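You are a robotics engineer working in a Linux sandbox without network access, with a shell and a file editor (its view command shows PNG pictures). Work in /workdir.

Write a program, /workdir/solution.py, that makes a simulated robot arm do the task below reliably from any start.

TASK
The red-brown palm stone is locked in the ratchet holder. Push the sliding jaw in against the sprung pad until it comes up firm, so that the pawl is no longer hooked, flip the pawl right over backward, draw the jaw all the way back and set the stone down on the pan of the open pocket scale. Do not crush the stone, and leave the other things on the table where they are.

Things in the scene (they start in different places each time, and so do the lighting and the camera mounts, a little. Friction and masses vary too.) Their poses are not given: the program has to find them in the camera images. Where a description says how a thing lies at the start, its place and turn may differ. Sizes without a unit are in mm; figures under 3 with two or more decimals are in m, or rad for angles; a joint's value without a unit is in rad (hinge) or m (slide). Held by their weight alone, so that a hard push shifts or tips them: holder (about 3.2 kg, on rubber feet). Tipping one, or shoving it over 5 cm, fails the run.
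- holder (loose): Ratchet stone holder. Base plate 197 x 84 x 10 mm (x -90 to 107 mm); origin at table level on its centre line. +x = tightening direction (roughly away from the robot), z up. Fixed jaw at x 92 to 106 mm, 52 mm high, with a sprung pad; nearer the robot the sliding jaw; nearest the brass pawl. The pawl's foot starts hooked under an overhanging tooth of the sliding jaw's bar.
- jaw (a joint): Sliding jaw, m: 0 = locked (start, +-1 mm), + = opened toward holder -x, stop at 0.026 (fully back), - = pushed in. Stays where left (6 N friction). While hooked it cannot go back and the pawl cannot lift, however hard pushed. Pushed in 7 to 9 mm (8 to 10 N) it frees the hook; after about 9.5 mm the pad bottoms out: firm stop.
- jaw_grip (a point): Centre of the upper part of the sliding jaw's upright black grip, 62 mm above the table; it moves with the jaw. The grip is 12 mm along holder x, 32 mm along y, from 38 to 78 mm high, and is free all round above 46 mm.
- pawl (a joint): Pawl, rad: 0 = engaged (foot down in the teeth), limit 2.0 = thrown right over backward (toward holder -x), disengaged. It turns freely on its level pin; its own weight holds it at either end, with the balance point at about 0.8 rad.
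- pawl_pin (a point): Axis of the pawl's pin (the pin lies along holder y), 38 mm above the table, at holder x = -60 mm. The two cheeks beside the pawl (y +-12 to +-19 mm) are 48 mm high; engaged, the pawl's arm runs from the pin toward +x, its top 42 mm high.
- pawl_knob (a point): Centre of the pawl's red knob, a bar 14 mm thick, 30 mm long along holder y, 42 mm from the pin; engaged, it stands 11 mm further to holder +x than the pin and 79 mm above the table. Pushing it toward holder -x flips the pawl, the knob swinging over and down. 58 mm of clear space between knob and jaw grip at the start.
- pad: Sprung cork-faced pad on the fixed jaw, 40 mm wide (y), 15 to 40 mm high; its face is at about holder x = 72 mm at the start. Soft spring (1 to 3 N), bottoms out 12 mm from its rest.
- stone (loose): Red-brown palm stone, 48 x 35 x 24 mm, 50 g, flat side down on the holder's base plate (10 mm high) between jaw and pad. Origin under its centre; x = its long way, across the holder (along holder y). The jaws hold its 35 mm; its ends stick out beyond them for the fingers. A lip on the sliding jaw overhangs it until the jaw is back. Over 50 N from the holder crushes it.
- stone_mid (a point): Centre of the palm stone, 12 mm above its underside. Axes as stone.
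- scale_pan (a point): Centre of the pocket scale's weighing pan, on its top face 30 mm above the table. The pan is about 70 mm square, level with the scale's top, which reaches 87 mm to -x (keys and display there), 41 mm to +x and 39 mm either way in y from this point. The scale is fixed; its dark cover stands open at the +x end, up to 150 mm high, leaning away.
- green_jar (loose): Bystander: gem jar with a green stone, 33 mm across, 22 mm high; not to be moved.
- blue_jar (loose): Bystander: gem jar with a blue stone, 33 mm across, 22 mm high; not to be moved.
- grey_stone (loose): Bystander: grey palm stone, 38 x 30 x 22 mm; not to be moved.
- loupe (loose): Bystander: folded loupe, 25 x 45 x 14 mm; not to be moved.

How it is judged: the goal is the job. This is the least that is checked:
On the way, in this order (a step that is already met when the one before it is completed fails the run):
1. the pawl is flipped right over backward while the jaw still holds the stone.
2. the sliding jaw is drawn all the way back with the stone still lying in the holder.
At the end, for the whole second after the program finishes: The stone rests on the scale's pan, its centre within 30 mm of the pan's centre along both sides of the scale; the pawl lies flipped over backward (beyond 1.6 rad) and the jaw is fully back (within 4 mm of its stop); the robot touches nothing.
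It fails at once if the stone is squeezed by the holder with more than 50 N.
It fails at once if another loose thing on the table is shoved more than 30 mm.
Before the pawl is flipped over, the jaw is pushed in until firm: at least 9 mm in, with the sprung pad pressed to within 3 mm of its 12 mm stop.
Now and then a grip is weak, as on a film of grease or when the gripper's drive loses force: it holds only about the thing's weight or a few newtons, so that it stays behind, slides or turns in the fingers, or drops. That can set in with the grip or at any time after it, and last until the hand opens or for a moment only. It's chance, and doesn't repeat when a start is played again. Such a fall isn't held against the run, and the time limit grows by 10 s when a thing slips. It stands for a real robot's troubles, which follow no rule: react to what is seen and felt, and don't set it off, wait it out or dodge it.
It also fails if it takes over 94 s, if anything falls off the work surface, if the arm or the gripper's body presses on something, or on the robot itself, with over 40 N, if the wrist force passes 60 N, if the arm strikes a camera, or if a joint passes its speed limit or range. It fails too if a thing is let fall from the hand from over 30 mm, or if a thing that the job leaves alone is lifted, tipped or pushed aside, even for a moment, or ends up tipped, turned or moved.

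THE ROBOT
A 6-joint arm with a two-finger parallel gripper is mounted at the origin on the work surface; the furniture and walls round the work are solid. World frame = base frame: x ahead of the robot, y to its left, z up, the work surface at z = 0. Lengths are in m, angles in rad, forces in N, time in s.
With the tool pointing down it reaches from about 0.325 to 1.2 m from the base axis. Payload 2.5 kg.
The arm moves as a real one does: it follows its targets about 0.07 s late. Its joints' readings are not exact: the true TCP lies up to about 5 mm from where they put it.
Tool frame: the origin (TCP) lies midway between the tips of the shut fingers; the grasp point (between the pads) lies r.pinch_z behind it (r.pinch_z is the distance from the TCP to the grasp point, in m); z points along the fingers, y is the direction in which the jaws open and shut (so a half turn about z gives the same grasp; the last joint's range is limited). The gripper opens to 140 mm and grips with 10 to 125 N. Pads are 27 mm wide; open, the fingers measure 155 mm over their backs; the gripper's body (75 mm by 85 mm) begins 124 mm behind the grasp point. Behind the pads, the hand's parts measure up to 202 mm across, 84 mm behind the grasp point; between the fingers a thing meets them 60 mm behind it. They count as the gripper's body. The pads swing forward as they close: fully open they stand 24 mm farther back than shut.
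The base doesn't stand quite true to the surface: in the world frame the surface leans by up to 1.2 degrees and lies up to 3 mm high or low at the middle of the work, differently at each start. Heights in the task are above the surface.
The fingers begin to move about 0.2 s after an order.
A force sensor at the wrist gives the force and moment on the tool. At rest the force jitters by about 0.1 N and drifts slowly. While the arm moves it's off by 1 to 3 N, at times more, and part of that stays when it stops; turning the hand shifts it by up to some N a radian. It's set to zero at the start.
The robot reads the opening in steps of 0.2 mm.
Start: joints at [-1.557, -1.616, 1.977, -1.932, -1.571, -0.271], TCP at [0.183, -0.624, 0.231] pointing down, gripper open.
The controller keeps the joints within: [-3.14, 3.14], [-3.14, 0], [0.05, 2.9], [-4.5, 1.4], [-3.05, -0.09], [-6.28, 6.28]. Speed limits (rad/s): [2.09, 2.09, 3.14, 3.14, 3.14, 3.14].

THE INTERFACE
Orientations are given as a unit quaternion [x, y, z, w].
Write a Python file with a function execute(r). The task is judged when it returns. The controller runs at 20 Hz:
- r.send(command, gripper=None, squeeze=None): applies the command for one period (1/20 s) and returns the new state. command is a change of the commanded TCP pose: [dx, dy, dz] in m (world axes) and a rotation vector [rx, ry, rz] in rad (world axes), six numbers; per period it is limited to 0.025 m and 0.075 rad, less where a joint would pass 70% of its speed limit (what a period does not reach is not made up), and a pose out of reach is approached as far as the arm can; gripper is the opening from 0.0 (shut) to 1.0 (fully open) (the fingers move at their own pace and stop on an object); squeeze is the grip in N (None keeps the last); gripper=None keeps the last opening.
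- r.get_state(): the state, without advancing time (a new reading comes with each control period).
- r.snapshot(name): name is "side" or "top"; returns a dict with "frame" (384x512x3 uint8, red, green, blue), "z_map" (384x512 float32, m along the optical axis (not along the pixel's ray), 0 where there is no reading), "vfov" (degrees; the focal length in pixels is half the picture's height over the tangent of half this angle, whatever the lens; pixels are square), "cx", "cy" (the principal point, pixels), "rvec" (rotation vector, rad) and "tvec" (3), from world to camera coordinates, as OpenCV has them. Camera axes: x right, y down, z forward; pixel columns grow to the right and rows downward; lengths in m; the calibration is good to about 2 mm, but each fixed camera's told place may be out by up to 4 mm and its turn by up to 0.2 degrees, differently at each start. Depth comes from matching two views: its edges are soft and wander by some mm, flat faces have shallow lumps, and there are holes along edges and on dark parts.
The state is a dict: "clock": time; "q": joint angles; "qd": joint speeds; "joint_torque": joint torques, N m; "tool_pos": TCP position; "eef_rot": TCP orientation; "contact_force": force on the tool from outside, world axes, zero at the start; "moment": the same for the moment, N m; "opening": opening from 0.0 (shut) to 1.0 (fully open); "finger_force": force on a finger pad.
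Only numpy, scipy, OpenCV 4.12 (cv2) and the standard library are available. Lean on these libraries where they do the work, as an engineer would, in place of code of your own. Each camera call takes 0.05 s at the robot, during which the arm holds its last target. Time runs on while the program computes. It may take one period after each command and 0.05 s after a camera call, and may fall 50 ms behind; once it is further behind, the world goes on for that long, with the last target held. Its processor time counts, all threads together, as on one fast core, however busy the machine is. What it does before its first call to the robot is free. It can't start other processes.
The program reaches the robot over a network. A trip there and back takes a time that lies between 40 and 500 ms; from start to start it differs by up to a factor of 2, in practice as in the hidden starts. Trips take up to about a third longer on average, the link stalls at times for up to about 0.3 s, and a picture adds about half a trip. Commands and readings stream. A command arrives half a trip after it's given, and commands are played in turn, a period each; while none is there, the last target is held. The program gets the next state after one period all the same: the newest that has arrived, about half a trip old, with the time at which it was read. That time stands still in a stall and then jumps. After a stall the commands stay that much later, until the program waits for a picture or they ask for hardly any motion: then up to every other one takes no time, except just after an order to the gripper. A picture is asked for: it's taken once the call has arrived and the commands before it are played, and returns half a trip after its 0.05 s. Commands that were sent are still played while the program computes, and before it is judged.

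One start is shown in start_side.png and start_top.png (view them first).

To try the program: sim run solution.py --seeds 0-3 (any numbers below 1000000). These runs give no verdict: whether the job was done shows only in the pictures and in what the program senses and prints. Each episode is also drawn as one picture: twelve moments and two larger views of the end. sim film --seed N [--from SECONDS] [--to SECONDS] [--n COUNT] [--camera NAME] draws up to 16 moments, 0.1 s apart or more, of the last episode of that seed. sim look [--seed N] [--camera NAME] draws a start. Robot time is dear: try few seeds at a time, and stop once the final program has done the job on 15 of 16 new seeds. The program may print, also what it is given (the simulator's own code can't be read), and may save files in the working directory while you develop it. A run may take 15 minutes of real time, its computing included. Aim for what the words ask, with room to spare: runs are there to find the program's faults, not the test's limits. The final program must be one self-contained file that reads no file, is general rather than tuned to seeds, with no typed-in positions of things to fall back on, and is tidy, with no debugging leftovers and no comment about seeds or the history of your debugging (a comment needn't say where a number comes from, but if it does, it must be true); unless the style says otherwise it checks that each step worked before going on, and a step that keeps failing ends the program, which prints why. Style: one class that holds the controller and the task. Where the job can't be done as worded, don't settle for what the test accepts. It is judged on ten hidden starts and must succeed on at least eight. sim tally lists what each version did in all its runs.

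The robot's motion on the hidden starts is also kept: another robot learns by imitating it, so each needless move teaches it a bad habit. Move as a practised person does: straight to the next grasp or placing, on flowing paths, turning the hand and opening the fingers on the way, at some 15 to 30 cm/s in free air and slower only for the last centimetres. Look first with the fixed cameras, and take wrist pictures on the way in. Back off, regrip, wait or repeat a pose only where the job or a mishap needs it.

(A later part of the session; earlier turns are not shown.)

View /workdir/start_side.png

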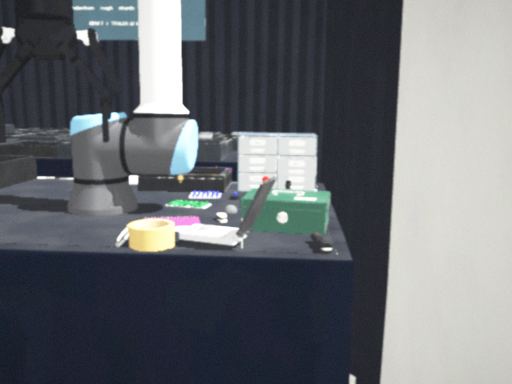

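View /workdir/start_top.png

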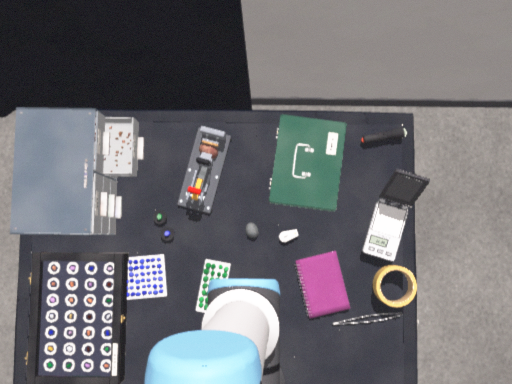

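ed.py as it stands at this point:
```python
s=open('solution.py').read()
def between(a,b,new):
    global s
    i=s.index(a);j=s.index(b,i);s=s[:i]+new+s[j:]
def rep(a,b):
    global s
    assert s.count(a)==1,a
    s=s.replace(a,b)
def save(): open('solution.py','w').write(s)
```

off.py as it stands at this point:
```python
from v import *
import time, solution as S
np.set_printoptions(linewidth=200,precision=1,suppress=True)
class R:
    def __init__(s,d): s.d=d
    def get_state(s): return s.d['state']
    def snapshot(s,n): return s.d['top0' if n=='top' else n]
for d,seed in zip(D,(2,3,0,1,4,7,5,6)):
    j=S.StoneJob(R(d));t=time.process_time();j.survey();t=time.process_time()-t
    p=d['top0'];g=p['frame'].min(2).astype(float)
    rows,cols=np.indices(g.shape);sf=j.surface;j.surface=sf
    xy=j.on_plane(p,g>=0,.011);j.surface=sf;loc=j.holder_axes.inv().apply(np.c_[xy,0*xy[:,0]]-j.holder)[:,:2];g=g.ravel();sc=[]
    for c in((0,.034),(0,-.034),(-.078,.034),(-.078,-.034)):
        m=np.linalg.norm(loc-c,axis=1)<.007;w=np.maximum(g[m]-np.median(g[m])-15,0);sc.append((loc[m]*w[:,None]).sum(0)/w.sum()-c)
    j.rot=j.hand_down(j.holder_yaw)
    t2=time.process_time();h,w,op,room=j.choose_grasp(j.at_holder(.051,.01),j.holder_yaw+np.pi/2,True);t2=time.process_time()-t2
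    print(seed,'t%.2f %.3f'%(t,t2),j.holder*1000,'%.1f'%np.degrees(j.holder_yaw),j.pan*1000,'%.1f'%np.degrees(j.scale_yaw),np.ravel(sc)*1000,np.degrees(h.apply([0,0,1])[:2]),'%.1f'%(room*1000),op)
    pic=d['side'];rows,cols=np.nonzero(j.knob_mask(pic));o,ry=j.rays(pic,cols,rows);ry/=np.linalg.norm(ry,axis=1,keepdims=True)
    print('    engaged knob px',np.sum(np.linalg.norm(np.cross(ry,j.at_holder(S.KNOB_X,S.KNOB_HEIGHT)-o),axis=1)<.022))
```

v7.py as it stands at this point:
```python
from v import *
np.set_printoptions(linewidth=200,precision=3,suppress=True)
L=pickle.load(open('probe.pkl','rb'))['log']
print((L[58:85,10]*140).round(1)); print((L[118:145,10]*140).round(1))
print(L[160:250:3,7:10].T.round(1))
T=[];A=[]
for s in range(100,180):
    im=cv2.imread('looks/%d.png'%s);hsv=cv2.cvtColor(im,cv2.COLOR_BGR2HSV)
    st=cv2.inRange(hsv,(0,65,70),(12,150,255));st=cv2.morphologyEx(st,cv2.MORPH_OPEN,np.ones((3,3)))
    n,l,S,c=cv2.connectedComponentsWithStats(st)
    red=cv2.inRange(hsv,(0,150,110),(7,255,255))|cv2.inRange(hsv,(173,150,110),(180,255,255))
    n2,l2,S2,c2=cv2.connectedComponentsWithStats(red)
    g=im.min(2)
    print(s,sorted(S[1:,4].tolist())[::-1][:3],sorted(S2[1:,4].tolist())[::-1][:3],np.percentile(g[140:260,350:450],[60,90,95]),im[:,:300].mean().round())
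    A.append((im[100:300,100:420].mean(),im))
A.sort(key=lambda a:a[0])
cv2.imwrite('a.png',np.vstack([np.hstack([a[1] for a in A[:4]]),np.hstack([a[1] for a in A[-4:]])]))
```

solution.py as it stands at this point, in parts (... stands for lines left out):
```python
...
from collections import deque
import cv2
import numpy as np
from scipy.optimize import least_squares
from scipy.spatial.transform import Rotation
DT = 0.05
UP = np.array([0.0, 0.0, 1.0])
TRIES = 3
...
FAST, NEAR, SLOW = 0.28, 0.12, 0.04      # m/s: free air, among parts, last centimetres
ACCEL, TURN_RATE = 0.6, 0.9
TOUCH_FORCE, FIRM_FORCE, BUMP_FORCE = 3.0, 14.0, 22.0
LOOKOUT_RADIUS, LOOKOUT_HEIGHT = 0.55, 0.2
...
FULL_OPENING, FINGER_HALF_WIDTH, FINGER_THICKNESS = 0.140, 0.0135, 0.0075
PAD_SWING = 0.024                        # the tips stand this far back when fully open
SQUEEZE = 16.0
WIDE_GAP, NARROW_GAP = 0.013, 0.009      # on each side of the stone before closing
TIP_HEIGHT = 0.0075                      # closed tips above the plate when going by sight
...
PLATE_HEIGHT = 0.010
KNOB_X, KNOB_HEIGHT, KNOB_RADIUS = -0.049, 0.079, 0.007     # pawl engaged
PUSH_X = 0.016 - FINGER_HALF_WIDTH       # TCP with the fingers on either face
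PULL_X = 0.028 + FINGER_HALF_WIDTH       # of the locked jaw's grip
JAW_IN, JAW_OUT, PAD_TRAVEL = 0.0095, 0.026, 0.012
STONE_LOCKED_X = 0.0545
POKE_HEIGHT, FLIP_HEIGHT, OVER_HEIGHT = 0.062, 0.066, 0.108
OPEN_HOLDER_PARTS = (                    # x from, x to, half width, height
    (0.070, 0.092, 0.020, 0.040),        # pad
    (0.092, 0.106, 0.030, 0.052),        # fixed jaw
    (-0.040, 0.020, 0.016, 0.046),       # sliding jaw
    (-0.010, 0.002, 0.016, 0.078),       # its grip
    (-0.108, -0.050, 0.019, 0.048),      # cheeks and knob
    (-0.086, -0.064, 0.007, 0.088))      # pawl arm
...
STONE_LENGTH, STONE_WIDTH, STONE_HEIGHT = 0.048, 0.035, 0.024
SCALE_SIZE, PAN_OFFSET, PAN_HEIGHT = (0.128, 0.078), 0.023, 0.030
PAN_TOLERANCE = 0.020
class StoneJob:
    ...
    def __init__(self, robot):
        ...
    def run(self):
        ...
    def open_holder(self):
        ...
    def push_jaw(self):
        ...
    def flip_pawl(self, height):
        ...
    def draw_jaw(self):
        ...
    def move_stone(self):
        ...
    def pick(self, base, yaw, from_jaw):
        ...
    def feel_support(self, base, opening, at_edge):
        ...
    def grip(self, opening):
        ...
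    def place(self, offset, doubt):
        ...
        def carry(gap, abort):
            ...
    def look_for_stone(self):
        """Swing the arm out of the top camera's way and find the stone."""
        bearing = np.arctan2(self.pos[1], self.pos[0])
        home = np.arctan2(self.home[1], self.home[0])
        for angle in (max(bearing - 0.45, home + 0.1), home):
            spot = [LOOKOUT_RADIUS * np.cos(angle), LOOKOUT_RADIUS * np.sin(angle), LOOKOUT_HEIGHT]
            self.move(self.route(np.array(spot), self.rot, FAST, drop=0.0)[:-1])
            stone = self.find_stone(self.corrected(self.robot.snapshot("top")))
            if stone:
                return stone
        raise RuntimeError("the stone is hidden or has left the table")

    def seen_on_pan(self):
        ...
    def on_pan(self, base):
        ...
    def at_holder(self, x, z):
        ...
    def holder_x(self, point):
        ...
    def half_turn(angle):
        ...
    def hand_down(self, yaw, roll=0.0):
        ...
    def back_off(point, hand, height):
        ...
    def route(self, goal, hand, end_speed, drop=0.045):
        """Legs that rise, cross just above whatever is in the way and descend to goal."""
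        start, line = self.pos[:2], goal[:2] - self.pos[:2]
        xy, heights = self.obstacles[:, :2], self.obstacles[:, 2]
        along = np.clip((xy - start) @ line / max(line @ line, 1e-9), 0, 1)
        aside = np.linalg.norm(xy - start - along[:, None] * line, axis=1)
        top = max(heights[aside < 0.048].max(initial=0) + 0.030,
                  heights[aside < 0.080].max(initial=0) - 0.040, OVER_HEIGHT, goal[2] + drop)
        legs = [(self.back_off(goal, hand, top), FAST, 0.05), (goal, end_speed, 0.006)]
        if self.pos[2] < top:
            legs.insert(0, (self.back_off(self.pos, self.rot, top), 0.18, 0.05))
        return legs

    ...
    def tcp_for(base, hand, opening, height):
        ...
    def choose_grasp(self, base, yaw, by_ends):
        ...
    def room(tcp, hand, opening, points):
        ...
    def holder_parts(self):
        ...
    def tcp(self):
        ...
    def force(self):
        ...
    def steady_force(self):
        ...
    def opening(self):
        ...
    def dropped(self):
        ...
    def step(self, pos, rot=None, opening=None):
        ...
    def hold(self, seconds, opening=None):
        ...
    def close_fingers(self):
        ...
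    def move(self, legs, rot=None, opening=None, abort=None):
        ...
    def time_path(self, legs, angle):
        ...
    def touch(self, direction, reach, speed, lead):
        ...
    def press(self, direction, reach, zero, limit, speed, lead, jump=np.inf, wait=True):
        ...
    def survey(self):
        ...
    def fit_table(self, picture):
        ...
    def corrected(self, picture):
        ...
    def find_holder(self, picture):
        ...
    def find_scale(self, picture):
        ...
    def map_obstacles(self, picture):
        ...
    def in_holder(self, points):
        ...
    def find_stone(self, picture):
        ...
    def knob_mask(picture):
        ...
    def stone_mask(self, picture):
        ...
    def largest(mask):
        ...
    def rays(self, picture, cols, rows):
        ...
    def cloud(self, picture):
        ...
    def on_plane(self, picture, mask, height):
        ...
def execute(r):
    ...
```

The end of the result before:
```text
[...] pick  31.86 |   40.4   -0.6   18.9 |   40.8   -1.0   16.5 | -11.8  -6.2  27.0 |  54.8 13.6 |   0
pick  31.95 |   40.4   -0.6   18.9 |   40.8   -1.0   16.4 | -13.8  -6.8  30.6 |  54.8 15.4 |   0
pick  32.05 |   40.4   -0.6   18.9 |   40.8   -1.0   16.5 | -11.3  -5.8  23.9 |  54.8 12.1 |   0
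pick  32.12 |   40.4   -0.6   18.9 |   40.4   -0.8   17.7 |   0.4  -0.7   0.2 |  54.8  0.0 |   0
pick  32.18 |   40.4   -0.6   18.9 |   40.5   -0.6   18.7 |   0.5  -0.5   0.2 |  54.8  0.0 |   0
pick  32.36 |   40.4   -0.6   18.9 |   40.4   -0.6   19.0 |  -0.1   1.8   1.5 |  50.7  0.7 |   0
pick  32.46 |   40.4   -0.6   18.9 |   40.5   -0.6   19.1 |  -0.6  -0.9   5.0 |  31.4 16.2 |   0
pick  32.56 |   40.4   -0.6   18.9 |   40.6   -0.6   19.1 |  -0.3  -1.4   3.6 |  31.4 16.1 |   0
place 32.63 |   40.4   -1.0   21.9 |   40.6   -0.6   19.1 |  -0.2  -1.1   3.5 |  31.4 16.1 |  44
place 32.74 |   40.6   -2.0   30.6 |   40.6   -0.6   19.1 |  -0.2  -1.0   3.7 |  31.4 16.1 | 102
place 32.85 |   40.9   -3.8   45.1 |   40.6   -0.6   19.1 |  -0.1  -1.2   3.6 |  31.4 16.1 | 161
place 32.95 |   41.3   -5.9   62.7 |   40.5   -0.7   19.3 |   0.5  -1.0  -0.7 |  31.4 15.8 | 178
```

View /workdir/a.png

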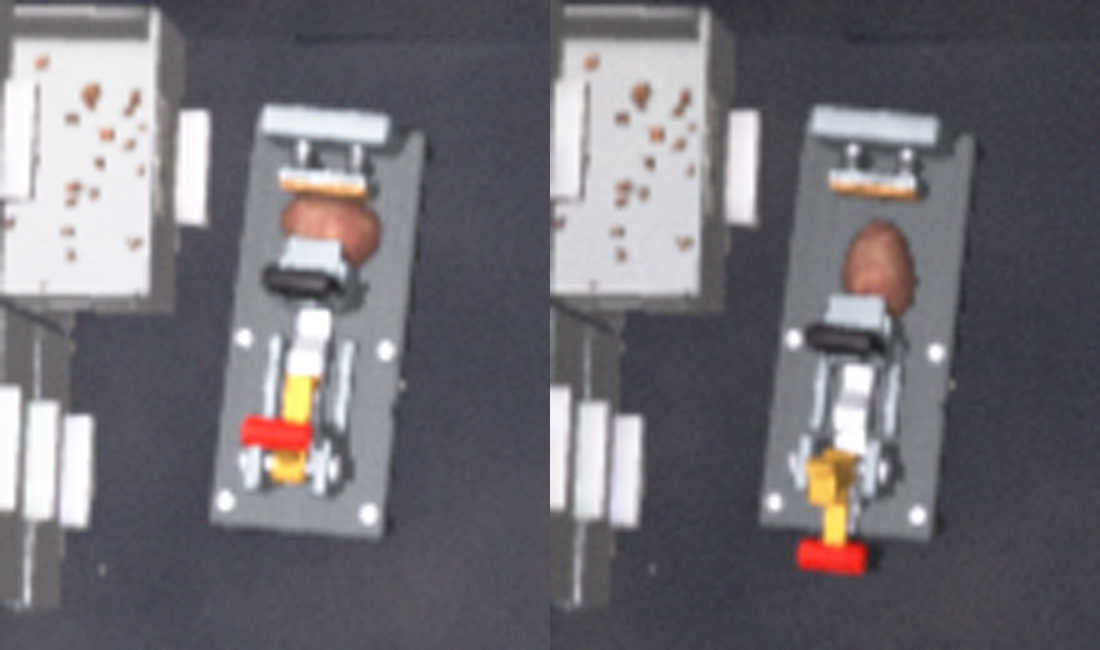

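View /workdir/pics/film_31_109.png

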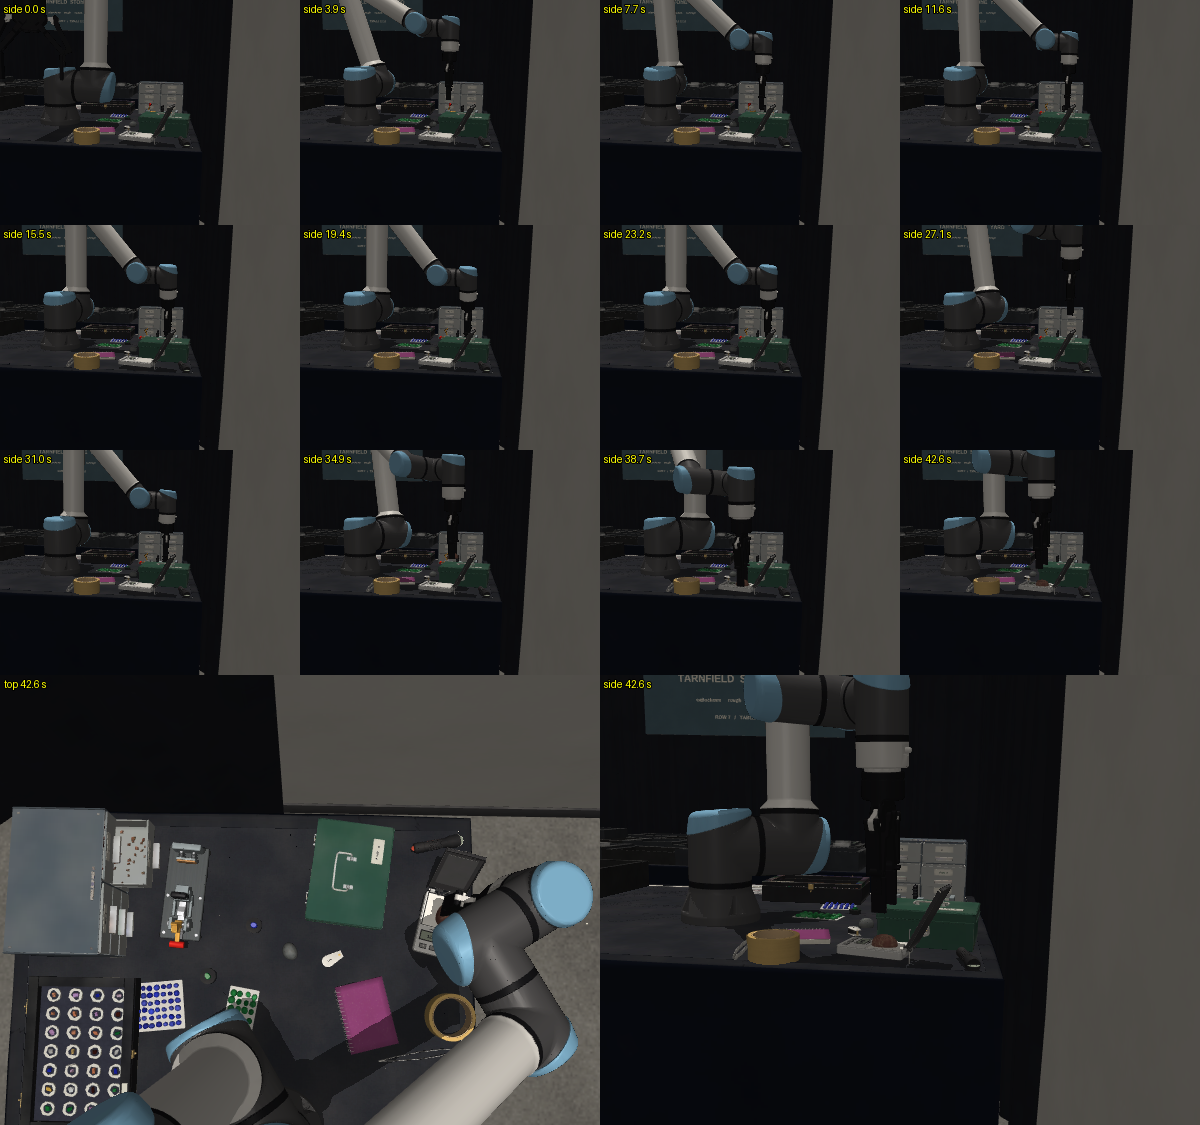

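```bash
cd /workdir; sim run dev.py --seeds 109 | grep -v '^    \['; sim run dev.py --seeds 140 | grep -v '^    \['
```

```text
seed 109: ran (33.02 s)
  peaks (forces smoothed over 0.04 s; joint_speed as a share of its limit): {'wrist_N': 32.53, 'joint_speed': 0.38}
  printed:
    jaw firm, 13.2 mm in
    jaw drawn back to 26.3 mm
      touch False after 12.5
    the lower finger has missed the plate
      touch True after 5.5
    grasp leaning 14 deg, fingers 44.0 mm apart
      touch True after 6.5
    stone seen at [ 1. 12. -4.] mm from the pan's centre
    key 477_193 yaw -7 dx 2.8 seen-prior 9.4
seed 109 drawn, picture: /workdir/pics/film_33_109.png
1 run
seed 140: ran (25.48 s)
  peaks (forces smoothed over 0.04 s; joint_speed as a share of its limit): {'wrist_N': 30.67, 'joint_speed': 0.37}
  printed:
    jaw firm, 12.1 mm in
    jaw drawn back to 27.3 mm
      touch True after 9.4
    grasp leaning 11 deg, fingers 44.2 mm apart
      touch True after 4.1
    stone seen at [ 1.  7. -6.] mm from the pan's centre
    key 478_195 yaw -3 dx 3.8 seen-prior -3.3
seed 140 drawn, picture: /workdir/pics/film_34_140.png
1 run
```

```bash
cd /workdir; cat > edit6.py <<'E'
from ed import *
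rep('''        xy, heights = self.obstacles[:, :2], self.obstacles[:, 2]
        along = np.clip((xy - start) @ line / max(line @ line, 1e-9), 0, 1)
''','''        if np.linalg.norm(line) < 0.015:
            return [(goal, end_speed, 0.006)]
        xy, heights = self.obstacles[:, :2], self.obstacles[:, 2]
        along = np.clip((xy - start) @ line / (line @ line), 0, 1)
''')
rep('self.move(self.route(np.array(spot), self.rot, FAST, drop=0.0)[:-1])','self.move(self.route(np.array(spot), self.rot, FAST, drop=0.0))')
rep('''        legs = [(self.back_off(goal, hand, top), FAST, 0.05), (goal, end_speed, 0.006)]
''','''        legs = [(self.back_off(goal, hand, top), FAST, 0.05)]
        if top > goal[2]:
            legs.append((goal, end_speed, 0.006))
''')
rep('if self.pos[2] < top:','if self.pos[2] < top - 0.001:')
save()
E
python3 edit6.py; cat solution.py; awk 'length>100' solution.py
```

```text
"""Free the palm stone from the ratchet holder and set it on the pocket scale.

The shut fingers push the jaw in, flip the pawl and hook the jaw back; the open
fingers then take the stone by its ends.  All poses are in the table frame (z is
the height above the work surface), in metres.
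"""
from collections import deque

import cv2
import numpy as np
from scipy.optimize import least_squares
from scipy.spatial.transform import Rotation

DT = 0.05
UP = np.array([0.0, 0.0, 1.0])
TRIES = 3

# Motion
FAST, NEAR, SLOW = 0.28, 0.12, 0.04      # m/s: free air, among parts, last centimetres
ACCEL, TURN_RATE = 0.6, 0.9
TOUCH_FORCE, FIRM_FORCE, BUMP_FORCE = 3.0, 14.0, 22.0
LOOKOUT_RADIUS, LOOKOUT_HEIGHT = 0.55, 0.2

# Hand
FULL_OPENING, FINGER_HALF_WIDTH, FINGER_THICKNESS = 0.140, 0.0135, 0.0075
PAD_SWING = 0.024                        # the tips stand this far back when fully open
SQUEEZE = 16.0
WIDE_GAP, NARROW_GAP = 0.013, 0.009      # on each side of the stone before closing
TIP_HEIGHT = 0.0075                      # closed tips above the plate when going by sight

# Holder, in its own frame
PLATE_HEIGHT = 0.010
KNOB_X, KNOB_HEIGHT, KNOB_RADIUS = -0.049, 0.079, 0.007     # pawl engaged
PUSH_X = 0.016 - FINGER_HALF_WIDTH       # TCP with the fingers on either face
PULL_X = 0.028 + FINGER_HALF_WIDTH       # of the locked jaw's grip
JAW_IN, JAW_OUT, PAD_TRAVEL = 0.0095, 0.026, 0.012
STONE_LOCKED_X = 0.0545
POKE_HEIGHT, FLIP_HEIGHT, OVER_HEIGHT = 0.062, 0.066, 0.108
OPEN_HOLDER_PARTS = (                    # x from, x to, half width, height
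    (0.070, 0.092, 0.020, 0.040),        # pad
    (0.092, 0.106, 0.030, 0.052),        # fixed jaw
    (-0.040, 0.020, 0.016, 0.046),       # sliding jaw
    (-0.010, 0.002, 0.016, 0.078),       # its grip
    (-0.108, -0.050, 0.019, 0.048),      # cheeks and knob
    (-0.086, -0.064, 0.007, 0.088))      # pawl arm

# Stone and scale
STONE_LENGTH, STONE_WIDTH, STONE_HEIGHT = 0.048, 0.035, 0.024
SCALE_SIZE, PAN_OFFSET, PAN_HEIGHT = (0.128, 0.078), 0.023, 0.030
PAN_TOLERANCE = 0.020


class StoneJob:
    """Perception, motion control and the steps of the task."""

    def __init__(self, robot):
        self.robot = robot
        self.state = robot.get_state()
        self.forces = deque([np.zeros(3)], maxlen=7)
        self.jaw = 0.0                       # how far the jaw is open, as last felt
        self.level = Rotation.identity()     # table frame -> world frame
        self.surface = 0.0                   # height of the surface under the arm's base
        self.depth_scale = 1.0               # correction of the top camera's depth

    # ------------------------------------------------------------------ the task

    def run(self):
        self.survey()
        self.open_holder()
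        self.move_stone()

    def open_holder(self):
        """Push the jaw in, flip the pawl and draw the jaw back."""
        for attempt in range(TRIES):
            self.push_jaw()
            if self.flip_pawl(FLIP_HEIGHT - 0.003 * attempt) and self.draw_jaw():
                return
        raise RuntimeError("the holder does not open")

    def push_jaw(self):
        """Go down between knob and grip and push the jaw to its firm stop."""
        ahead = self.holder_axes.apply([1, 0, 0])
        hand = self.hand_down(self.holder_yaw)
        already_in = self.jaw < -JAW_IN / 2
        touch_x = PUSH_X - self.jaw
        gap_x = (touch_x + KNOB_X + KNOB_RADIUS + FINGER_HALF_WIDTH) / 2
        ready_x = max(touch_x - (0.003 if already_in else 0.008), gap_x)
        legs = self.route(self.at_holder(gap_x, POKE_HEIGHT), hand, NEAR)
        self.move(legs + [(self.at_holder(ready_x, POKE_HEIGHT), SLOW, 0)], hand, opening=0.0)
        zero = self.steady_force
        if not already_in:
            if not self.touch(ahead, 0.030, speed=0.016, lead=0.007):
                raise RuntimeError("the fingers did not meet the jaw's grip")
            # The touch fixes the holder's place along x far better than the camera can.
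            self.holder += ahead * (self.holder_x((self.tcp + self.last_tcp) / 2) - touch_x)
            zero = self.steady_force
            soft = PUSH_X + JAW_IN - 0.001 - self.holder_x(self.pos)
            self.press(ahead, soft, zero, FIRM_FORCE, speed=0.014, lead=0.007, wait=False)
        firm = self.press(ahead, 0.012, zero, FIRM_FORCE, speed=0.005, lead=0.0025)
        self.jaw = PUSH_X - self.holder_x(self.tcp)
        if not firm or -self.jaw < JAW_IN - 0.002:
            raise RuntimeError("the jaw does not come up firm at the end of the pad's travel")
        self.stone_x = STONE_LOCKED_X - self.jaw - PAD_TRAVEL     # once the pad has sprung back
        print(f"jaw firm, {-1000 * self.jaw:.1f} mm in")

    def flip_pawl(self, height):
        """Sweep the knob over backward, rise clear of the pawl and go behind the grip."""
        behind = PULL_X - self.jaw + 0.006
        self.move([(self.at_holder(-0.020, height), NEAR, 0.01),
                   (self.at_holder(-0.078, height), 0.09, 0.016),
                   (self.at_holder(-0.078, OVER_HEIGHT + 0.004), NEAR, 0.016),
                   (self.at_holder(behind, OVER_HEIGHT - 0.004), 0.2, 0.022),
                   (self.at_holder(behind, POKE_HEIGHT + 0.002), NEAR, 0)])
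        picture = self.robot.snapshot("side")
        rows, cols = np.nonzero(self.knob_mask(picture))
        origin, rays = self.rays(picture, cols, rows)
        rays /= np.linalg.norm(rays, axis=1, keepdims=True)
        engaged = self.at_holder(KNOB_X, KNOB_HEIGHT)
        if np.sum(np.linalg.norm(np.cross(rays, engaged - origin), axis=1) < 0.022) >= 3:
            print("the pawl is still engaged")
            return False
        return True

    def draw_jaw(self):
        """Hook the jaw back to its stop; its full travel also proves the pawl is off."""
        # Sloping down makes the fingers' friction press the holder onto the table.
        back = self.holder_axes.apply([-0.995, 0, -0.1])
        self.hold(DT)
        zero = self.force
        free = self.holder_x(self.pos) - (PULL_X - JAW_OUT) - 0.0015
        stopped = (self.press(back, free, zero, FIRM_FORCE, speed=0.04, lead=0.02, wait=False)
                   or self.press(back, 0.010, zero, FIRM_FORCE - 3, speed=0.004, lead=0.003))
        if not stopped:
            raise RuntimeError("the jaw's back stop was not felt")
        self.jaw = PULL_X - self.holder_x(self.tcp)
        print(f"jaw drawn back to {1000 * self.jaw:.1f} mm")
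        if self.jaw > JAW_OUT - 0.0035:
            return True
        self.holder += (self.pos - self.tcp) * [1, 1, 0]     # dragged along by the overshoot
        self.move([(self.pos - 0.004 * back, SLOW, 0)])
        return False

    def move_stone(self):
        """Carry the stone to the pan, finding and taking it again if it slips."""
        base = self.at_holder(self.stone_x - 0.002, PLATE_HEIGHT)
        yaw = self.holder_yaw + np.pi / 2
        for attempt in range(TRIES + 1):
            offset = self.pick(base, yaw, from_jaw=attempt == 0)
            doubt = 0.005 if attempt == 0 else 0.011
            if offset is not None and self.place(offset, doubt) and self.seen_on_pan():
                return
            base, yaw = self.look_for_stone()
            if self.on_pan(base):
                return
        raise RuntimeError("the stone does not get onto the pan")

    def pick(self, base, yaw, from_jaw):
        """Grasp the stone lying at base; return the TCP's offset from base, or None."""
        hand, width, opening, room = self.choose_grasp(base, yaw, by_ends=from_jaw)
        axis = hand.apply(UP)
        lean = np.hypot(*axis[:2])
        # A leaning hand or a fallen stone leaves too little slack in height to go by sight.
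        feel = lean > 0.01 or not from_jaw
        if feel:
            goal = self.tcp_for(base, hand, opening, 0.0105 if from_jaw else 0.013)
        else:
            goal = self.tcp_for(base, hand, width, TIP_HEIGHT)
        speed, last_speed = (NEAR, 0.03) if room > 0.004 else (SLOW, 0.015)
        above = goal - axis * 0.012
        if from_jaw:
            legs = [(self.back_off(goal, hand, POKE_HEIGHT + 0.002), NEAR, 0.016), (above, speed, 0)]
        else:
            legs = self.route(above, hand, speed)
        self.move(legs + [(goal, last_speed, 0)], hand, opening)
        if feel:
            felt = self.feel_support(base, opening, at_edge=from_jaw)
            self.move([(self.tcp_for(felt, hand, width, 0.0015), SLOW, 0)])
            # The places assumed for plate and pan share their error, which then cancels.
            base = base if from_jaw else felt
        held = self.grip(opening)
        print(f"grasp leaning {np.degrees(lean):.0f} deg, fingers {1000 * self.opening:.1f} mm apart")
        return self.pos - base if held else None

    def feel_support(self, base, opening, at_edge):
        """Lower the open fingers onto what the stone lies on; return base as felt."""
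        start, axis = self.pos, self.rot.apply(UP)
        lean = np.hypot(*axis[:2])
        speed, lead = (0.004, 0.0015) if lean > 0.1 else (0.003, 0.0009)   # two tips are stiffer
        touched = self.touch(axis, 0.0125 if at_edge else 0.020, speed, lead)
        if at_edge and not touched:
            print("the lower finger has missed the plate")
            inward = axis * [1, 1, 0] / lean * 0.007
            self.move([(start, SLOW, 0.002), (start + inward, SLOW, 0)])
            base = base + inward
            touched = self.touch(axis, 0.018, speed, lead)
        if not touched:
            print("no support was felt beside the stone")
            return base
        return base + UP * (self.tcp - self.tcp_for(base, self.rot, opening, 0.0))[2]

    def grip(self, opening):
        """Close on the stone; return whether it is between the fingers."""
        zero = self.steady_force
        for _ in range(TRIES):
            self.close_fingers()
            if self.dropped():
                return False
            if (self.force - zero)[2] > FIRM_FORCE:
                print("the fingertips drag on the support")
                self.move([(self.pos + 0.002 * UP, SLOW, 0)])
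            elif self.state["finger_force"] < SQUEEZE / 2:
                print("the grip is weak")
                self.hold(0.8, opening)
            else:
                break
        return True

    def place(self, offset, doubt):
        """Carry the stone to the pan, feeling the last doubt of the way down; False if it fell."""
        across = self.rot.apply([0, 1, 0])
        turn = self.half_turn(self.scale_yaw + np.pi / 2 - np.arctan2(across[1], across[0]))
        turn = Rotation.from_rotvec(turn * UP)
        hand, rest, held = turn * self.rot, self.pan + turn.apply(offset), self.opening

        def carry(gap, abort):
            legs = self.route(rest + (gap + 0.014) * UP, hand, NEAR, drop=0.03)
            return self.move(legs + [(rest + gap * UP, SLOW, 0)], hand, abort=abort)

        if not carry(doubt, lambda: abs(self.opening - held) > 0.0015):
            # If it has only shifted in the fingers, it may now hang lower.
            if self.dropped() or not carry(doubt + 0.009, self.dropped):
                print("the stone slipped out of the fingers")
                return False
        if self.touch(-UP, self.pos[2] - rest[2] + 0.004, speed=0.0035, lead=0.0011):
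            self.step(self.pos + UP * (self.tcp - self.pos)[2])
        self.hold(0.3, max(held, self.opening) + 2 * NARROW_GAP)
        self.move([(self.pos - hand.apply(UP) * 0.07, 0.18, 0)])
        return True

    def look_for_stone(self):
        """Swing the arm out of the top camera's way and find the stone."""
        bearing = np.arctan2(self.pos[1], self.pos[0])
        home = np.arctan2(self.home[1], self.home[0])
        for angle in (max(bearing - 0.45, home + 0.1), home):
            spot = [LOOKOUT_RADIUS * np.cos(angle), LOOKOUT_RADIUS * np.sin(angle), LOOKOUT_HEIGHT]
            self.move(self.route(np.array(spot), self.rot, FAST, drop=0.0))
            stone = self.find_stone(self.corrected(self.robot.snapshot("top")))
            if stone:
                return stone
        raise RuntimeError("the stone is hidden or has left the table")

    def seen_on_pan(self):
        picture = self.robot.snapshot("side")
        cloud = self.cloud(picture)
        near = np.linalg.norm(cloud - self.pan, axis=2) < 0.08
        points = cloud[self.stone_mask(picture) & near]
        if len(points) < 20:
            return False
        face = np.median(points, axis=0)
        sight = face - self.rays(picture, 0, 0)[0]
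        centre = face + sight / np.linalg.norm(sight) * 0.016
        return self.on_pan(centre - UP * STONE_HEIGHT / 2)

    def on_pan(self, base):
        offset = Rotation.from_rotvec(-self.scale_yaw * UP).apply(base - self.pan)
        print(f"stone seen at {np.round(1000 * offset)} mm from the pan's centre")
        return np.abs(offset).max() < PAN_TOLERANCE

    # ------------------------------------------------------------------ planning

    def at_holder(self, x, z):
        return self.holder + self.holder_axes.apply([x, 0, z])

    def holder_x(self, point):
        return self.holder_axes.inv().apply(point - self.holder)[0]

    @staticmethod
    def half_turn(angle):
        return (angle + np.pi / 2) % np.pi - np.pi / 2

    def hand_down(self, yaw, roll=0.0):
        """Fingers down, closing across yaw, by the smaller of the two possible turns."""
        ahead = self.rot.apply([1, 0, 0])
        now = np.arctan2(ahead[1], ahead[0])
        return Rotation.from_euler("ZX", [now + self.half_turn(yaw - now), np.pi + roll])

    @staticmethod
    def back_off(point, hand, height):
        """The point at the given height on the hand's axis through point."""
        axis = hand.apply(UP)
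        return point + axis * (height - point[2]) / axis[2]

    def route(self, goal, hand, end_speed, drop=0.045):
        """Legs that rise, cross just above whatever is in the way and descend to goal."""
        start, line = self.pos[:2], goal[:2] - self.pos[:2]
        if np.linalg.norm(line) < 0.015:
            return [(goal, end_speed, 0.006)]
        xy, heights = self.obstacles[:, :2], self.obstacles[:, 2]
        along = np.clip((xy - start) @ line / (line @ line), 0, 1)
        aside = np.linalg.norm(xy - start - along[:, None] * line, axis=1)
        top = max(heights[aside < 0.048].max(initial=0) + 0.030,
                  heights[aside < 0.080].max(initial=0) - 0.040, OVER_HEIGHT, goal[2] + drop)
        legs = [(self.back_off(goal, hand, top), FAST, 0.05)]
        if top > goal[2]:
            legs.append((goal, end_speed, 0.006))
        if self.pos[2] < top - 0.001:
            legs.insert(0, (self.back_off(self.pos, self.rot, top), 0.18, 0.05))
        return legs

    @staticmethod
    def tcp_for(base, hand, opening, height):
        """TCP that centres the stone between the fingers, the lower one's tip at height."""
        axis = hand.apply(UP)
< truncated lines 314-370 >
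...   @property
    def steady_force(self):
        """The recent force with the sensor's spikes taken out."""
        return np.median(self.forces, axis=0)

    @property
    def opening(self):
        return self.state["opening"] * FULL_OPENING

    def dropped(self):
        return self.opening < 0.7 * STONE_HEIGHT

    def step(self, pos, rot=None, opening=None):
        """Command a pose for one period."""
        rot = self.rot if rot is None else rot
        change = self.level.apply([pos - self.pos, (rot * self.rot.inv()).as_rotvec()])
        gripper = None if opening is None else opening / FULL_OPENING
        self.last_tcp = self.tcp
        self.state = self.robot.send(change.ravel(), gripper=gripper, squeeze=SQUEEZE)
        self.pos, self.rot = pos, rot
        self.forces.append(self.force)

    def hold(self, seconds, opening=None):
        for _ in range(round(seconds / DT)):
            self.step(self.pos, opening=opening)

    def close_fingers(self):
        """Close until the fingers have moved and stand still again."""
        before, widths = self.opening, []
        for _ in range(40):
            clock = self.state["clock"]
            self.step(self.pos, opening=0.0)
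            if self.state["clock"] > clock:
                widths.append(self.opening)
            if len(widths) >= 3 and widths[-1] < before - 0.003 and np.ptp(widths[-3:]) < 0.0005:
                return

    def move(self, legs, rot=None, opening=None, abort=None):
        """Follow legs (end point, speed, corner radius) in one flowing move.

        The hand turns to rot on the way.  Returns False if abort() cut the move short.
        """
        first = self.rot
        turn = np.zeros(3) if rot is None else (rot * first.inv()).as_rotvec()
        points, turned, times = self.time_path(legs, np.linalg.norm(turn))
        time, pace = 0.0, 1.0
        tick = times[-1] / np.ceil(times[-1] / DT)
        while time < times[-1] - 1e-9 and pace > 0:
            time += tick * pace
            pos = np.array([np.interp(time, times, values) for values in points.T])
            self.step(pos, Rotation.from_rotvec(turn * np.interp(time, times, turned)) * first,
                      opening)
            if time > 1 and np.linalg.norm(self.steady_force) > BUMP_FORCE:
                raise RuntimeError("the hand ran into something")
            if pace < 1 or (abort and abort()):
                pace -= 0.125
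        return pace == 1

    def time_path(self, legs, angle):
        """Round the corners and time the path: (points, share of the turn done, times)."""
        corners = np.array([self.pos] + [leg[0] for leg in legs])
        lengths = np.maximum(np.linalg.norm(np.diff(corners, axis=0), axis=1), 1e-9)
        if lengths.sum() < 1e-4:
            return corners[[0, -1]], np.array([0.0, 1.0]), np.array([0.0, DT])
        points, speeds = [corners[:1]], [[0.0]]
        u = np.linspace(0, 1, 25)[1:, None]
        for i, (end, speed, radius) in enumerate(legs):
            last = i == len(legs) - 1
            begin = points[-1][-1]
            cut = 0 if last else min(radius / lengths[i], 0.75 if i == 0 else 0.45)
            entry = end + (corners[i] - end) * cut
            if np.linalg.norm(entry - begin) > 1e-6:
                points.append(begin + (entry - begin) * (1 - np.cos(np.pi * u)) / 2)
                speeds.append(np.full(len(u), speed))
            if cut:
                leave = end + (corners[i + 2] - end) * min(radius / lengths[i + 1], 0.55)
                points.append((1 - u) ** 2 * entry + 2 * u * (1 - u) * end + u ** 2 * leave)
                speeds.append(np.interp(u[:, 0], [0, 1], [speed, legs[i + 1][1]]))
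        points, speeds = np.vstack(points), np.concatenate(speeds)
        steps = np.diff(points, axis=0)
        ds = np.maximum(np.linalg.norm(steps, axis=1), 1e-9)
        s = np.append(0, np.cumsum(ds))
        bend = np.linalg.norm(np.diff(steps / ds[:, None], axis=0), axis=1) * 2 / (ds[1:] + ds[:-1])
        speeds[1:-1] = np.minimum(speeds[1:-1], np.sqrt(ACCEL / np.maximum(bend, 1e-6)))
        speeds[-1] = 0.0

        # The turn is made on the longest leg.
        longest = np.argmax(lengths)
        begin, end = s[[np.argmin(np.linalg.norm(points - corner, axis=1))
                        for corner in corners[longest:longest + 2]]]
        phase = np.clip((s - begin) / max(end - begin, 1e-6), 0, 1)
        turned = (1 - np.cos(np.pi * phase)) / 2
        speeds = np.minimum(speeds, TURN_RATE / np.maximum(angle * np.gradient(turned, s), 1e-6))

        reach = 2 * ACCEL * s
        speeds = np.sqrt(np.maximum(np.minimum(
            np.minimum.accumulate(speeds ** 2 - reach) + reach,
            np.minimum.accumulate((speeds ** 2 + reach)[::-1])[::-1] - reach), 0))
        return points, turned, np.append(0, np.cumsum(2 * ds / (speeds[1:] + speeds[:-1])))

    def touch(self, direction, reach, speed, lead):
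        """Advance up to reach until the force jumps; return whether it did."""
        return self.press(direction, reach, self.steady_force, 2 * TOUCH_FORCE, speed, lead,
                          jump=TOUCH_FORCE)

    def press(self, direction, reach, zero, limit, speed, lead, jump=np.inf, wait=True):
        """Advance up to reach until the resisting force passes limit; return whether it did.

        The target never runs more than lead ahead of the last reading, which bounds the
        force on meeting something stiff however late the readings come.
        """
        start, sent, patience = self.pos, 0.0, 20 if wait else 0
        for _ in range(round((4 * abs(reach) / speed + 2) / DT)):
            if ((zero - self.force) @ direction > limit
                    or (self.steady_force - self.force) @ direction > jump):
                return True
            if sent >= reach:
                if patience == 0:
                    break
                patience -= 1
            done = max((self.tcp - start) @ direction, 0)
            sent = max(sent, min(sent + speed * DT, reach, done + lead))
            self.step(start + direction * sent)
        return False

    # ------------------------------------------------------------------ perception

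    def survey(self):
        """Find the table, the holder, the scale and the obstacles in the top view."""
        for _ in range(TRIES):
            picture = self.robot.snapshot("top")
            self.fit_table(picture)
            picture = self.corrected(picture)
            if self.find_holder(picture) and self.find_scale(picture):
                break
        else:
            raise RuntimeError("the holder or the scale is not to be seen")
        self.map_obstacles(picture)
        self.seen_holder = self.holder.copy()
        self.pos = self.home = self.tcp
        self.rot = self.level.inv() * Rotation.from_quat(self.state["eef_rot"])

    def fit_table(self, picture):
        """Take the table's lean from the depth map, and the map's scale from the table.

        In the middle of the view the surface is within a few mm of the world's z = 0,
        which is closer than the depth map can tell.
        """
        self.level, self.surface = Rotation.identity(), 0.0
        camera, ray = self.rays(picture, picture["cx"], picture["cy"])
        middle = camera - ray * camera[2] / ray[2]
        points = self.cloud(picture)[::5, ::5] - middle
        dark = picture["frame"][::5, ::5].max(axis=2) < 130
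        points = points[dark & (np.abs(points[..., 2]) < 0.03)]
        terms = np.column_stack([points[:, :2], np.ones(len(points))])
        a, b, c = least_squares(lambda plane: terms @ plane - points[:, 2], np.zeros(3),
                                jac=lambda plane: terms.copy(), loss="cauchy", f_scale=0.003).x
        self.level = Rotation.from_rotvec([b, -a, 0.0])
        self.surface = self.level.inv().apply(middle)[2]
        self.depth_scale = camera[2] / (camera[2] - c)

    def corrected(self, picture):
        return {**picture, "z_map": picture["z_map"] * self.depth_scale}

    def find_holder(self, picture):
        """Holder pose from its red knob and the two ends of the stone."""
        knob = self.largest(self.knob_mask(picture))
        stone = self.largest(self.stone_mask(picture))
        if knob.sum() < 25 or stone.sum() < 60:
            return False
        knob = self.on_plane(picture, knob, KNOB_HEIGHT).mean(axis=0)
        stone = self.on_plane(picture, stone, PLATE_HEIGHT + STONE_HEIGHT / 2) - knob
        ahead = stone.mean(axis=0)
        distance = np.linalg.norm(ahead)
        ends = np.percentile(stone @ [-ahead[1], ahead[0]] / distance, [2, 98])
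        self.holder_yaw = np.arctan2(ahead[1], ahead[0]) + ends.mean() / distance
        self.holder_axes = Rotation.from_rotvec(self.holder_yaw * UP)
        self.holder = np.append(knob, 0) - self.holder_axes.apply([KNOB_X, 0, 0])
        return abs(distance - (STONE_LOCKED_X - KNOB_X)) < 0.015

    def find_scale(self, picture):
        """Pan centre from the scale's pale top; its cover marks the +x end."""
        cloud = self.cloud(picture)
        level = (np.abs(cloud[..., 2] - PAN_HEIGHT) < 0.013).astype(np.uint8)
        level = cv2.dilate(level, np.ones((7, 7)))
        pale = cv2.inRange(cv2.cvtColor(picture["frame"], cv2.COLOR_RGB2HSV),
                           (0, 0, 135), (180, 70, 255))
        mask = cv2.morphologyEx(pale * level, cv2.MORPH_CLOSE, np.ones((3, 3)))
        mask = cv2.morphologyEx(mask, cv2.MORPH_OPEN, np.ones((7, 7)))
        count, labels, stats, _ = cv2.connectedComponentsWithStats(mask)
        options = []
        for label in range(1, count):
            if stats[label, cv2.CC_STAT_AREA] > 600:
                outline = self.on_plane(picture, labels == label, PAN_HEIGHT)
                centre, size, angle = cv2.minAreaRect(outline.astype(np.float32))
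                yaw = np.radians(angle + (90 if size[1] > size[0] else 0))
                misfit = np.abs(np.sort(size)[::-1] - SCALE_SIZE).max()
                options.append((misfit, np.array(centre), yaw))
        if not options:
            return False
        misfit, centre, yaw = min(options, key=lambda option: option[0])
        ahead = np.array([np.cos(yaw), np.sin(yaw)])
        tall = cloud[cloud[..., 2] > 0.06][:, :2]
        front, rear = (np.sum(np.linalg.norm(tall - centre - reach * ahead, axis=1) < 0.03)
                       for reach in (0.1, -0.1))
        if rear > front:
            ahead, yaw = -ahead, yaw + np.pi
        self.pan, self.scale_yaw = np.append(centre + PAN_OFFSET * ahead, PAN_HEIGHT), yaw
        return misfit < 0.02

    def map_obstacles(self, picture):
        """Everything on the table but holder and arm, grown to make up for soft depth edges."""
        depth = np.where(picture["z_map"] > 0, picture["z_map"], 9).astype(np.float32)
        depth = cv2.erode(cv2.medianBlur(depth, 3), np.ones((5, 5)))
        points = self.cloud({**picture, "z_map": depth})[::2, ::2].reshape(-1, 3)
        points = points[(points[:, 2] > 0.011) & (points[:, 2] < 0.23)
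                        & (np.hypot(points[:, 0], points[:, 1]) > 0.3)]
        self.obstacles = points[~self.in_holder(points)]
        points = self.cloud(picture)[::2, ::2].reshape(-1, 3)
        points = points[np.isfinite(points[:, 2])]
        self.ground = points[~self.in_holder(points)]

    def in_holder(self, points):
        x, y, z = self.holder_axes.inv().apply(points - self.holder).T
        return ((x > -0.1) & (x < 0.12) & (np.abs(y) < 0.052)
                & (z < np.where(np.abs(y) < 0.028, 0.1, 0.062)))

    def find_stone(self, picture):
        """(Point under the stone's centre, direction of its length), or None if hidden."""
        heights = self.cloud(picture)[..., 2]
        mask = self.largest(self.stone_mask(picture))
        rim = cv2.dilate(mask.astype(np.uint8), np.ones((13, 13))) > 0
        if np.isfinite(heights[mask]).sum() < 100 or np.any(heights[rim] > 0.9 * LOOKOUT_HEIGHT):
            return None
        support = max(np.nanpercentile(heights[mask], 75) - 0.9 * STONE_HEIGHT, 0.0)
        outline = self.on_plane(picture, mask, support + STONE_HEIGHT / 2)
        centre = outline.mean(axis=0)
        before = self.ground[np.linalg.norm(self.ground[:, :2] - centre, axis=1) < 0.012, 2]
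        if self.in_holder(np.append(centre, 0.0)):
            support = max(support, PLATE_HEIGHT)
        elif len(before):
            support = max(support, min(np.median(before), support + 0.008))
        length = np.linalg.eigh(np.cov(outline.T))[1][:, 1]
        base = np.append(centre, support) + self.holder - self.seen_holder
        return base, np.arctan2(length[1], length[0])

    @staticmethod
    def knob_mask(picture):
        hsv = cv2.cvtColor(picture["frame"], cv2.COLOR_RGB2HSV)
        return ((hsv[..., 0] <= 7) | (hsv[..., 0] >= 173)) & (hsv[..., 1] > 150) & (hsv[..., 2] > 110)

    def stone_mask(self, picture):
        hsv = cv2.cvtColor(picture["frame"], cv2.COLOR_RGB2HSV)
        mask = cv2.inRange(hsv, (0, 60, 70), (12, 150, 255))
        heights = self.cloud(picture)[..., 2]
        mask[(heights < -0.04) | (heights > 0.17)] = 0     # floor and walls in warm light
        return cv2.morphologyEx(mask, cv2.MORPH_OPEN, np.ones((3, 3))) > 0

    @staticmethod
    def largest(mask):
        count, labels, stats, _ = cv2.connectedComponentsWithStats(mask.astype(np.uint8))
        return mask if count < 2 else labels == 1 + np.argmax(stats[1:, cv2.CC_STAT_AREA])

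    def rays(self, picture, cols, rows):
        """Camera position and the pixels' rays, scaled to unit depth."""
        focal = picture["frame"].shape[0] / 2 / np.tan(np.radians(picture["vfov"]) / 2)
        to_table = (Rotation.from_rotvec(picture["rvec"]) * self.level).as_matrix()
        rays = np.stack([(cols - picture["cx"]) / focal, (rows - picture["cy"]) / focal,
                         np.ones(np.shape(cols))], axis=-1)
        return -picture["tvec"] @ to_table - UP * self.surface, rays @ to_table

    def cloud(self, picture):
        depth = np.where(picture["z_map"] > 0, picture["z_map"], np.nan)
        rows, cols = np.indices(depth.shape)
        origin, rays = self.rays(picture, cols, rows)
        return origin + rays * depth[..., None]

    def on_plane(self, picture, mask, height):
        """x, y of the masked pixels, taken to lie at the given height."""
        rows, cols = np.nonzero(mask)
        origin, rays = self.rays(picture, cols, rows)
        return (origin + rays * (height - origin[2]) / rays[:, 2:])[:, :2]


def execute(r):
    try:
        StoneJob(r).run()
    except RuntimeError as reason:
        print(f"stopped: {reason}")
            legs = [(self.back_off(goal, hand, POKE_HEIGHT + 0.002), NEAR, 0.016), (above, speed, 0)]
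        print(f"grasp leaning {np.degrees(lean):.0f} deg, fingers {1000 * self.opening:.1f} mm apart")
        return ((hsv[..., 0] <= 7) | (hsv[..., 0] >= 173)) & (hsv[..., 1] > 150) & (hsv[..., 2] > 110)
```

```bash
cd /workdir; cat > edit7.py <<'E'
from ed import *
between('        self.forces = deque','    # ------------------------------------------------------------------ the task','''        self.forces = deque([np.zeros(3)], maxlen=7)
        self.pos = self.rot = None           # commanded TCP pose
        self.home = self.last_tcp = None     # measured TCP at the start and a period ago

        self.level = Rotation.identity()     # table frame -> world frame
        self.surface = 0.0                   # height of the surface under the arm's base
        self.depth_scale = 1.0               # correction of the top camera's depth
        self.obstacles = self.ground = None  # points on the things about, and on all surfaces
        self.pan = self.scale_yaw = None

        self.holder = self.seen_holder = None    # origin as corrected by touch, and as seen
        self.holder_yaw = self.holder_axes = None
        self.jaw = 0.0                       # how far the jaw is open, as last felt
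        self.stone_x = STONE_LOCKED_X

''')
rep('''PUSH_X = 0.016 - FINGER_HALF_WIDTH       # TCP with the fingers on either face
PULL_X = 0.028 + FINGER_HALF_WIDTH       # of the locked jaw's grip
''','''PUSH_X = 0.016 - FINGER_HALF_WIDTH       # TCP when touching the locked grip's near face
PULL_X = 0.028 + FINGER_HALF_WIDTH       # and its far face
''')
rep('''        # The turn is made on the longest leg.
        longest = np.argmax(lengths)
''','''        # The turn is made while crossing, not while rising or descending among things.
        longest = np.argmax(np.linalg.norm(np.diff(corners[:, :2], axis=0), axis=1))
''')
rep('''            legs = [(self.back_off(goal, hand, POKE_HEIGHT + 0.002), NEAR, 0.016), (above, speed, 0)]
''','''            corner = self.back_off(goal, hand, POKE_HEIGHT + 0.002)
            legs = [(corner, NEAR, 0.016), (above, speed, 0)]
''')
rep('deg, fingers {1000 * self.opening:.1f} mm apart','deg, {1000 * self.opening:.1f} mm wide')
rep('''        hsv = cv2.cvtColor(picture["frame"], cv2.COLOR_RGB2HSV)
        return ((hsv[..., 0] <= 7) | (hsv[..., 0] >= 173)) & (hsv[..., 1] > 150) & (hsv[..., 2] > 110)''','''        hue, saturation, value = cv2.split(cv2.cvtColor(picture["frame"], cv2.COLOR_RGB2HSV))
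        return ((hue <= 7) | (hue >= 173)) & (saturation > 150) & (value > 110)''')
rep('''        """Carry the stone to the pan, feeling the last doubt of the way down; False if it fell."""''','''        """Carry the stone to the pan and let it go there; return False if it fell on the way.

        doubt is the height above its expected rest from which it is lowered by feel.
        """''')
rep('''    def seen_on_pan(self):
''','''    def seen_on_pan(self):
        """Check from the side, where the arm does not hide the pan."""
''')
rep('''        """Hook the jaw back to its stop; its full travel also proves the pawl is off."""''','''        """Hook the jaw back to its stop.

        Its full travel proves that the pawl is off, also when the scale's cover has hidden
        the knob from the side camera.
        """''')
save()
E
python3 edit7.py; python3 off.py | grep -c engaged; python3 - <<'E'
import cv2,numpy as np
R=[]
for s in range(100,180):
    im=cv2.imread('looks/%d.png'%s)[130:270,345:455];R.append((np.percentile(im.min(2),87),im))
R.sort(key=lambda r:r[0]);T=[]
for _,im in R[:9]:
    m=cv2.inRange(cv2.cvtColor(im,cv2.COLOR_BGR2HSV),(0,0,135),(180,70,255));m=cv2.morphologyEx(cv2.morphologyEx(m,cv2.MORPH_CLOSE,np.ones((3,3))),cv2.MORPH_OPEN,np.ones((7,7)))
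    T.append(np.vstack([im,np.dstack([m]*3)]))
cv2.imwrite('a.png',cv2.resize(np.hstack(T),None,fx=2,fy=2))
E
```

View /workdir/a.png

```text
8
```

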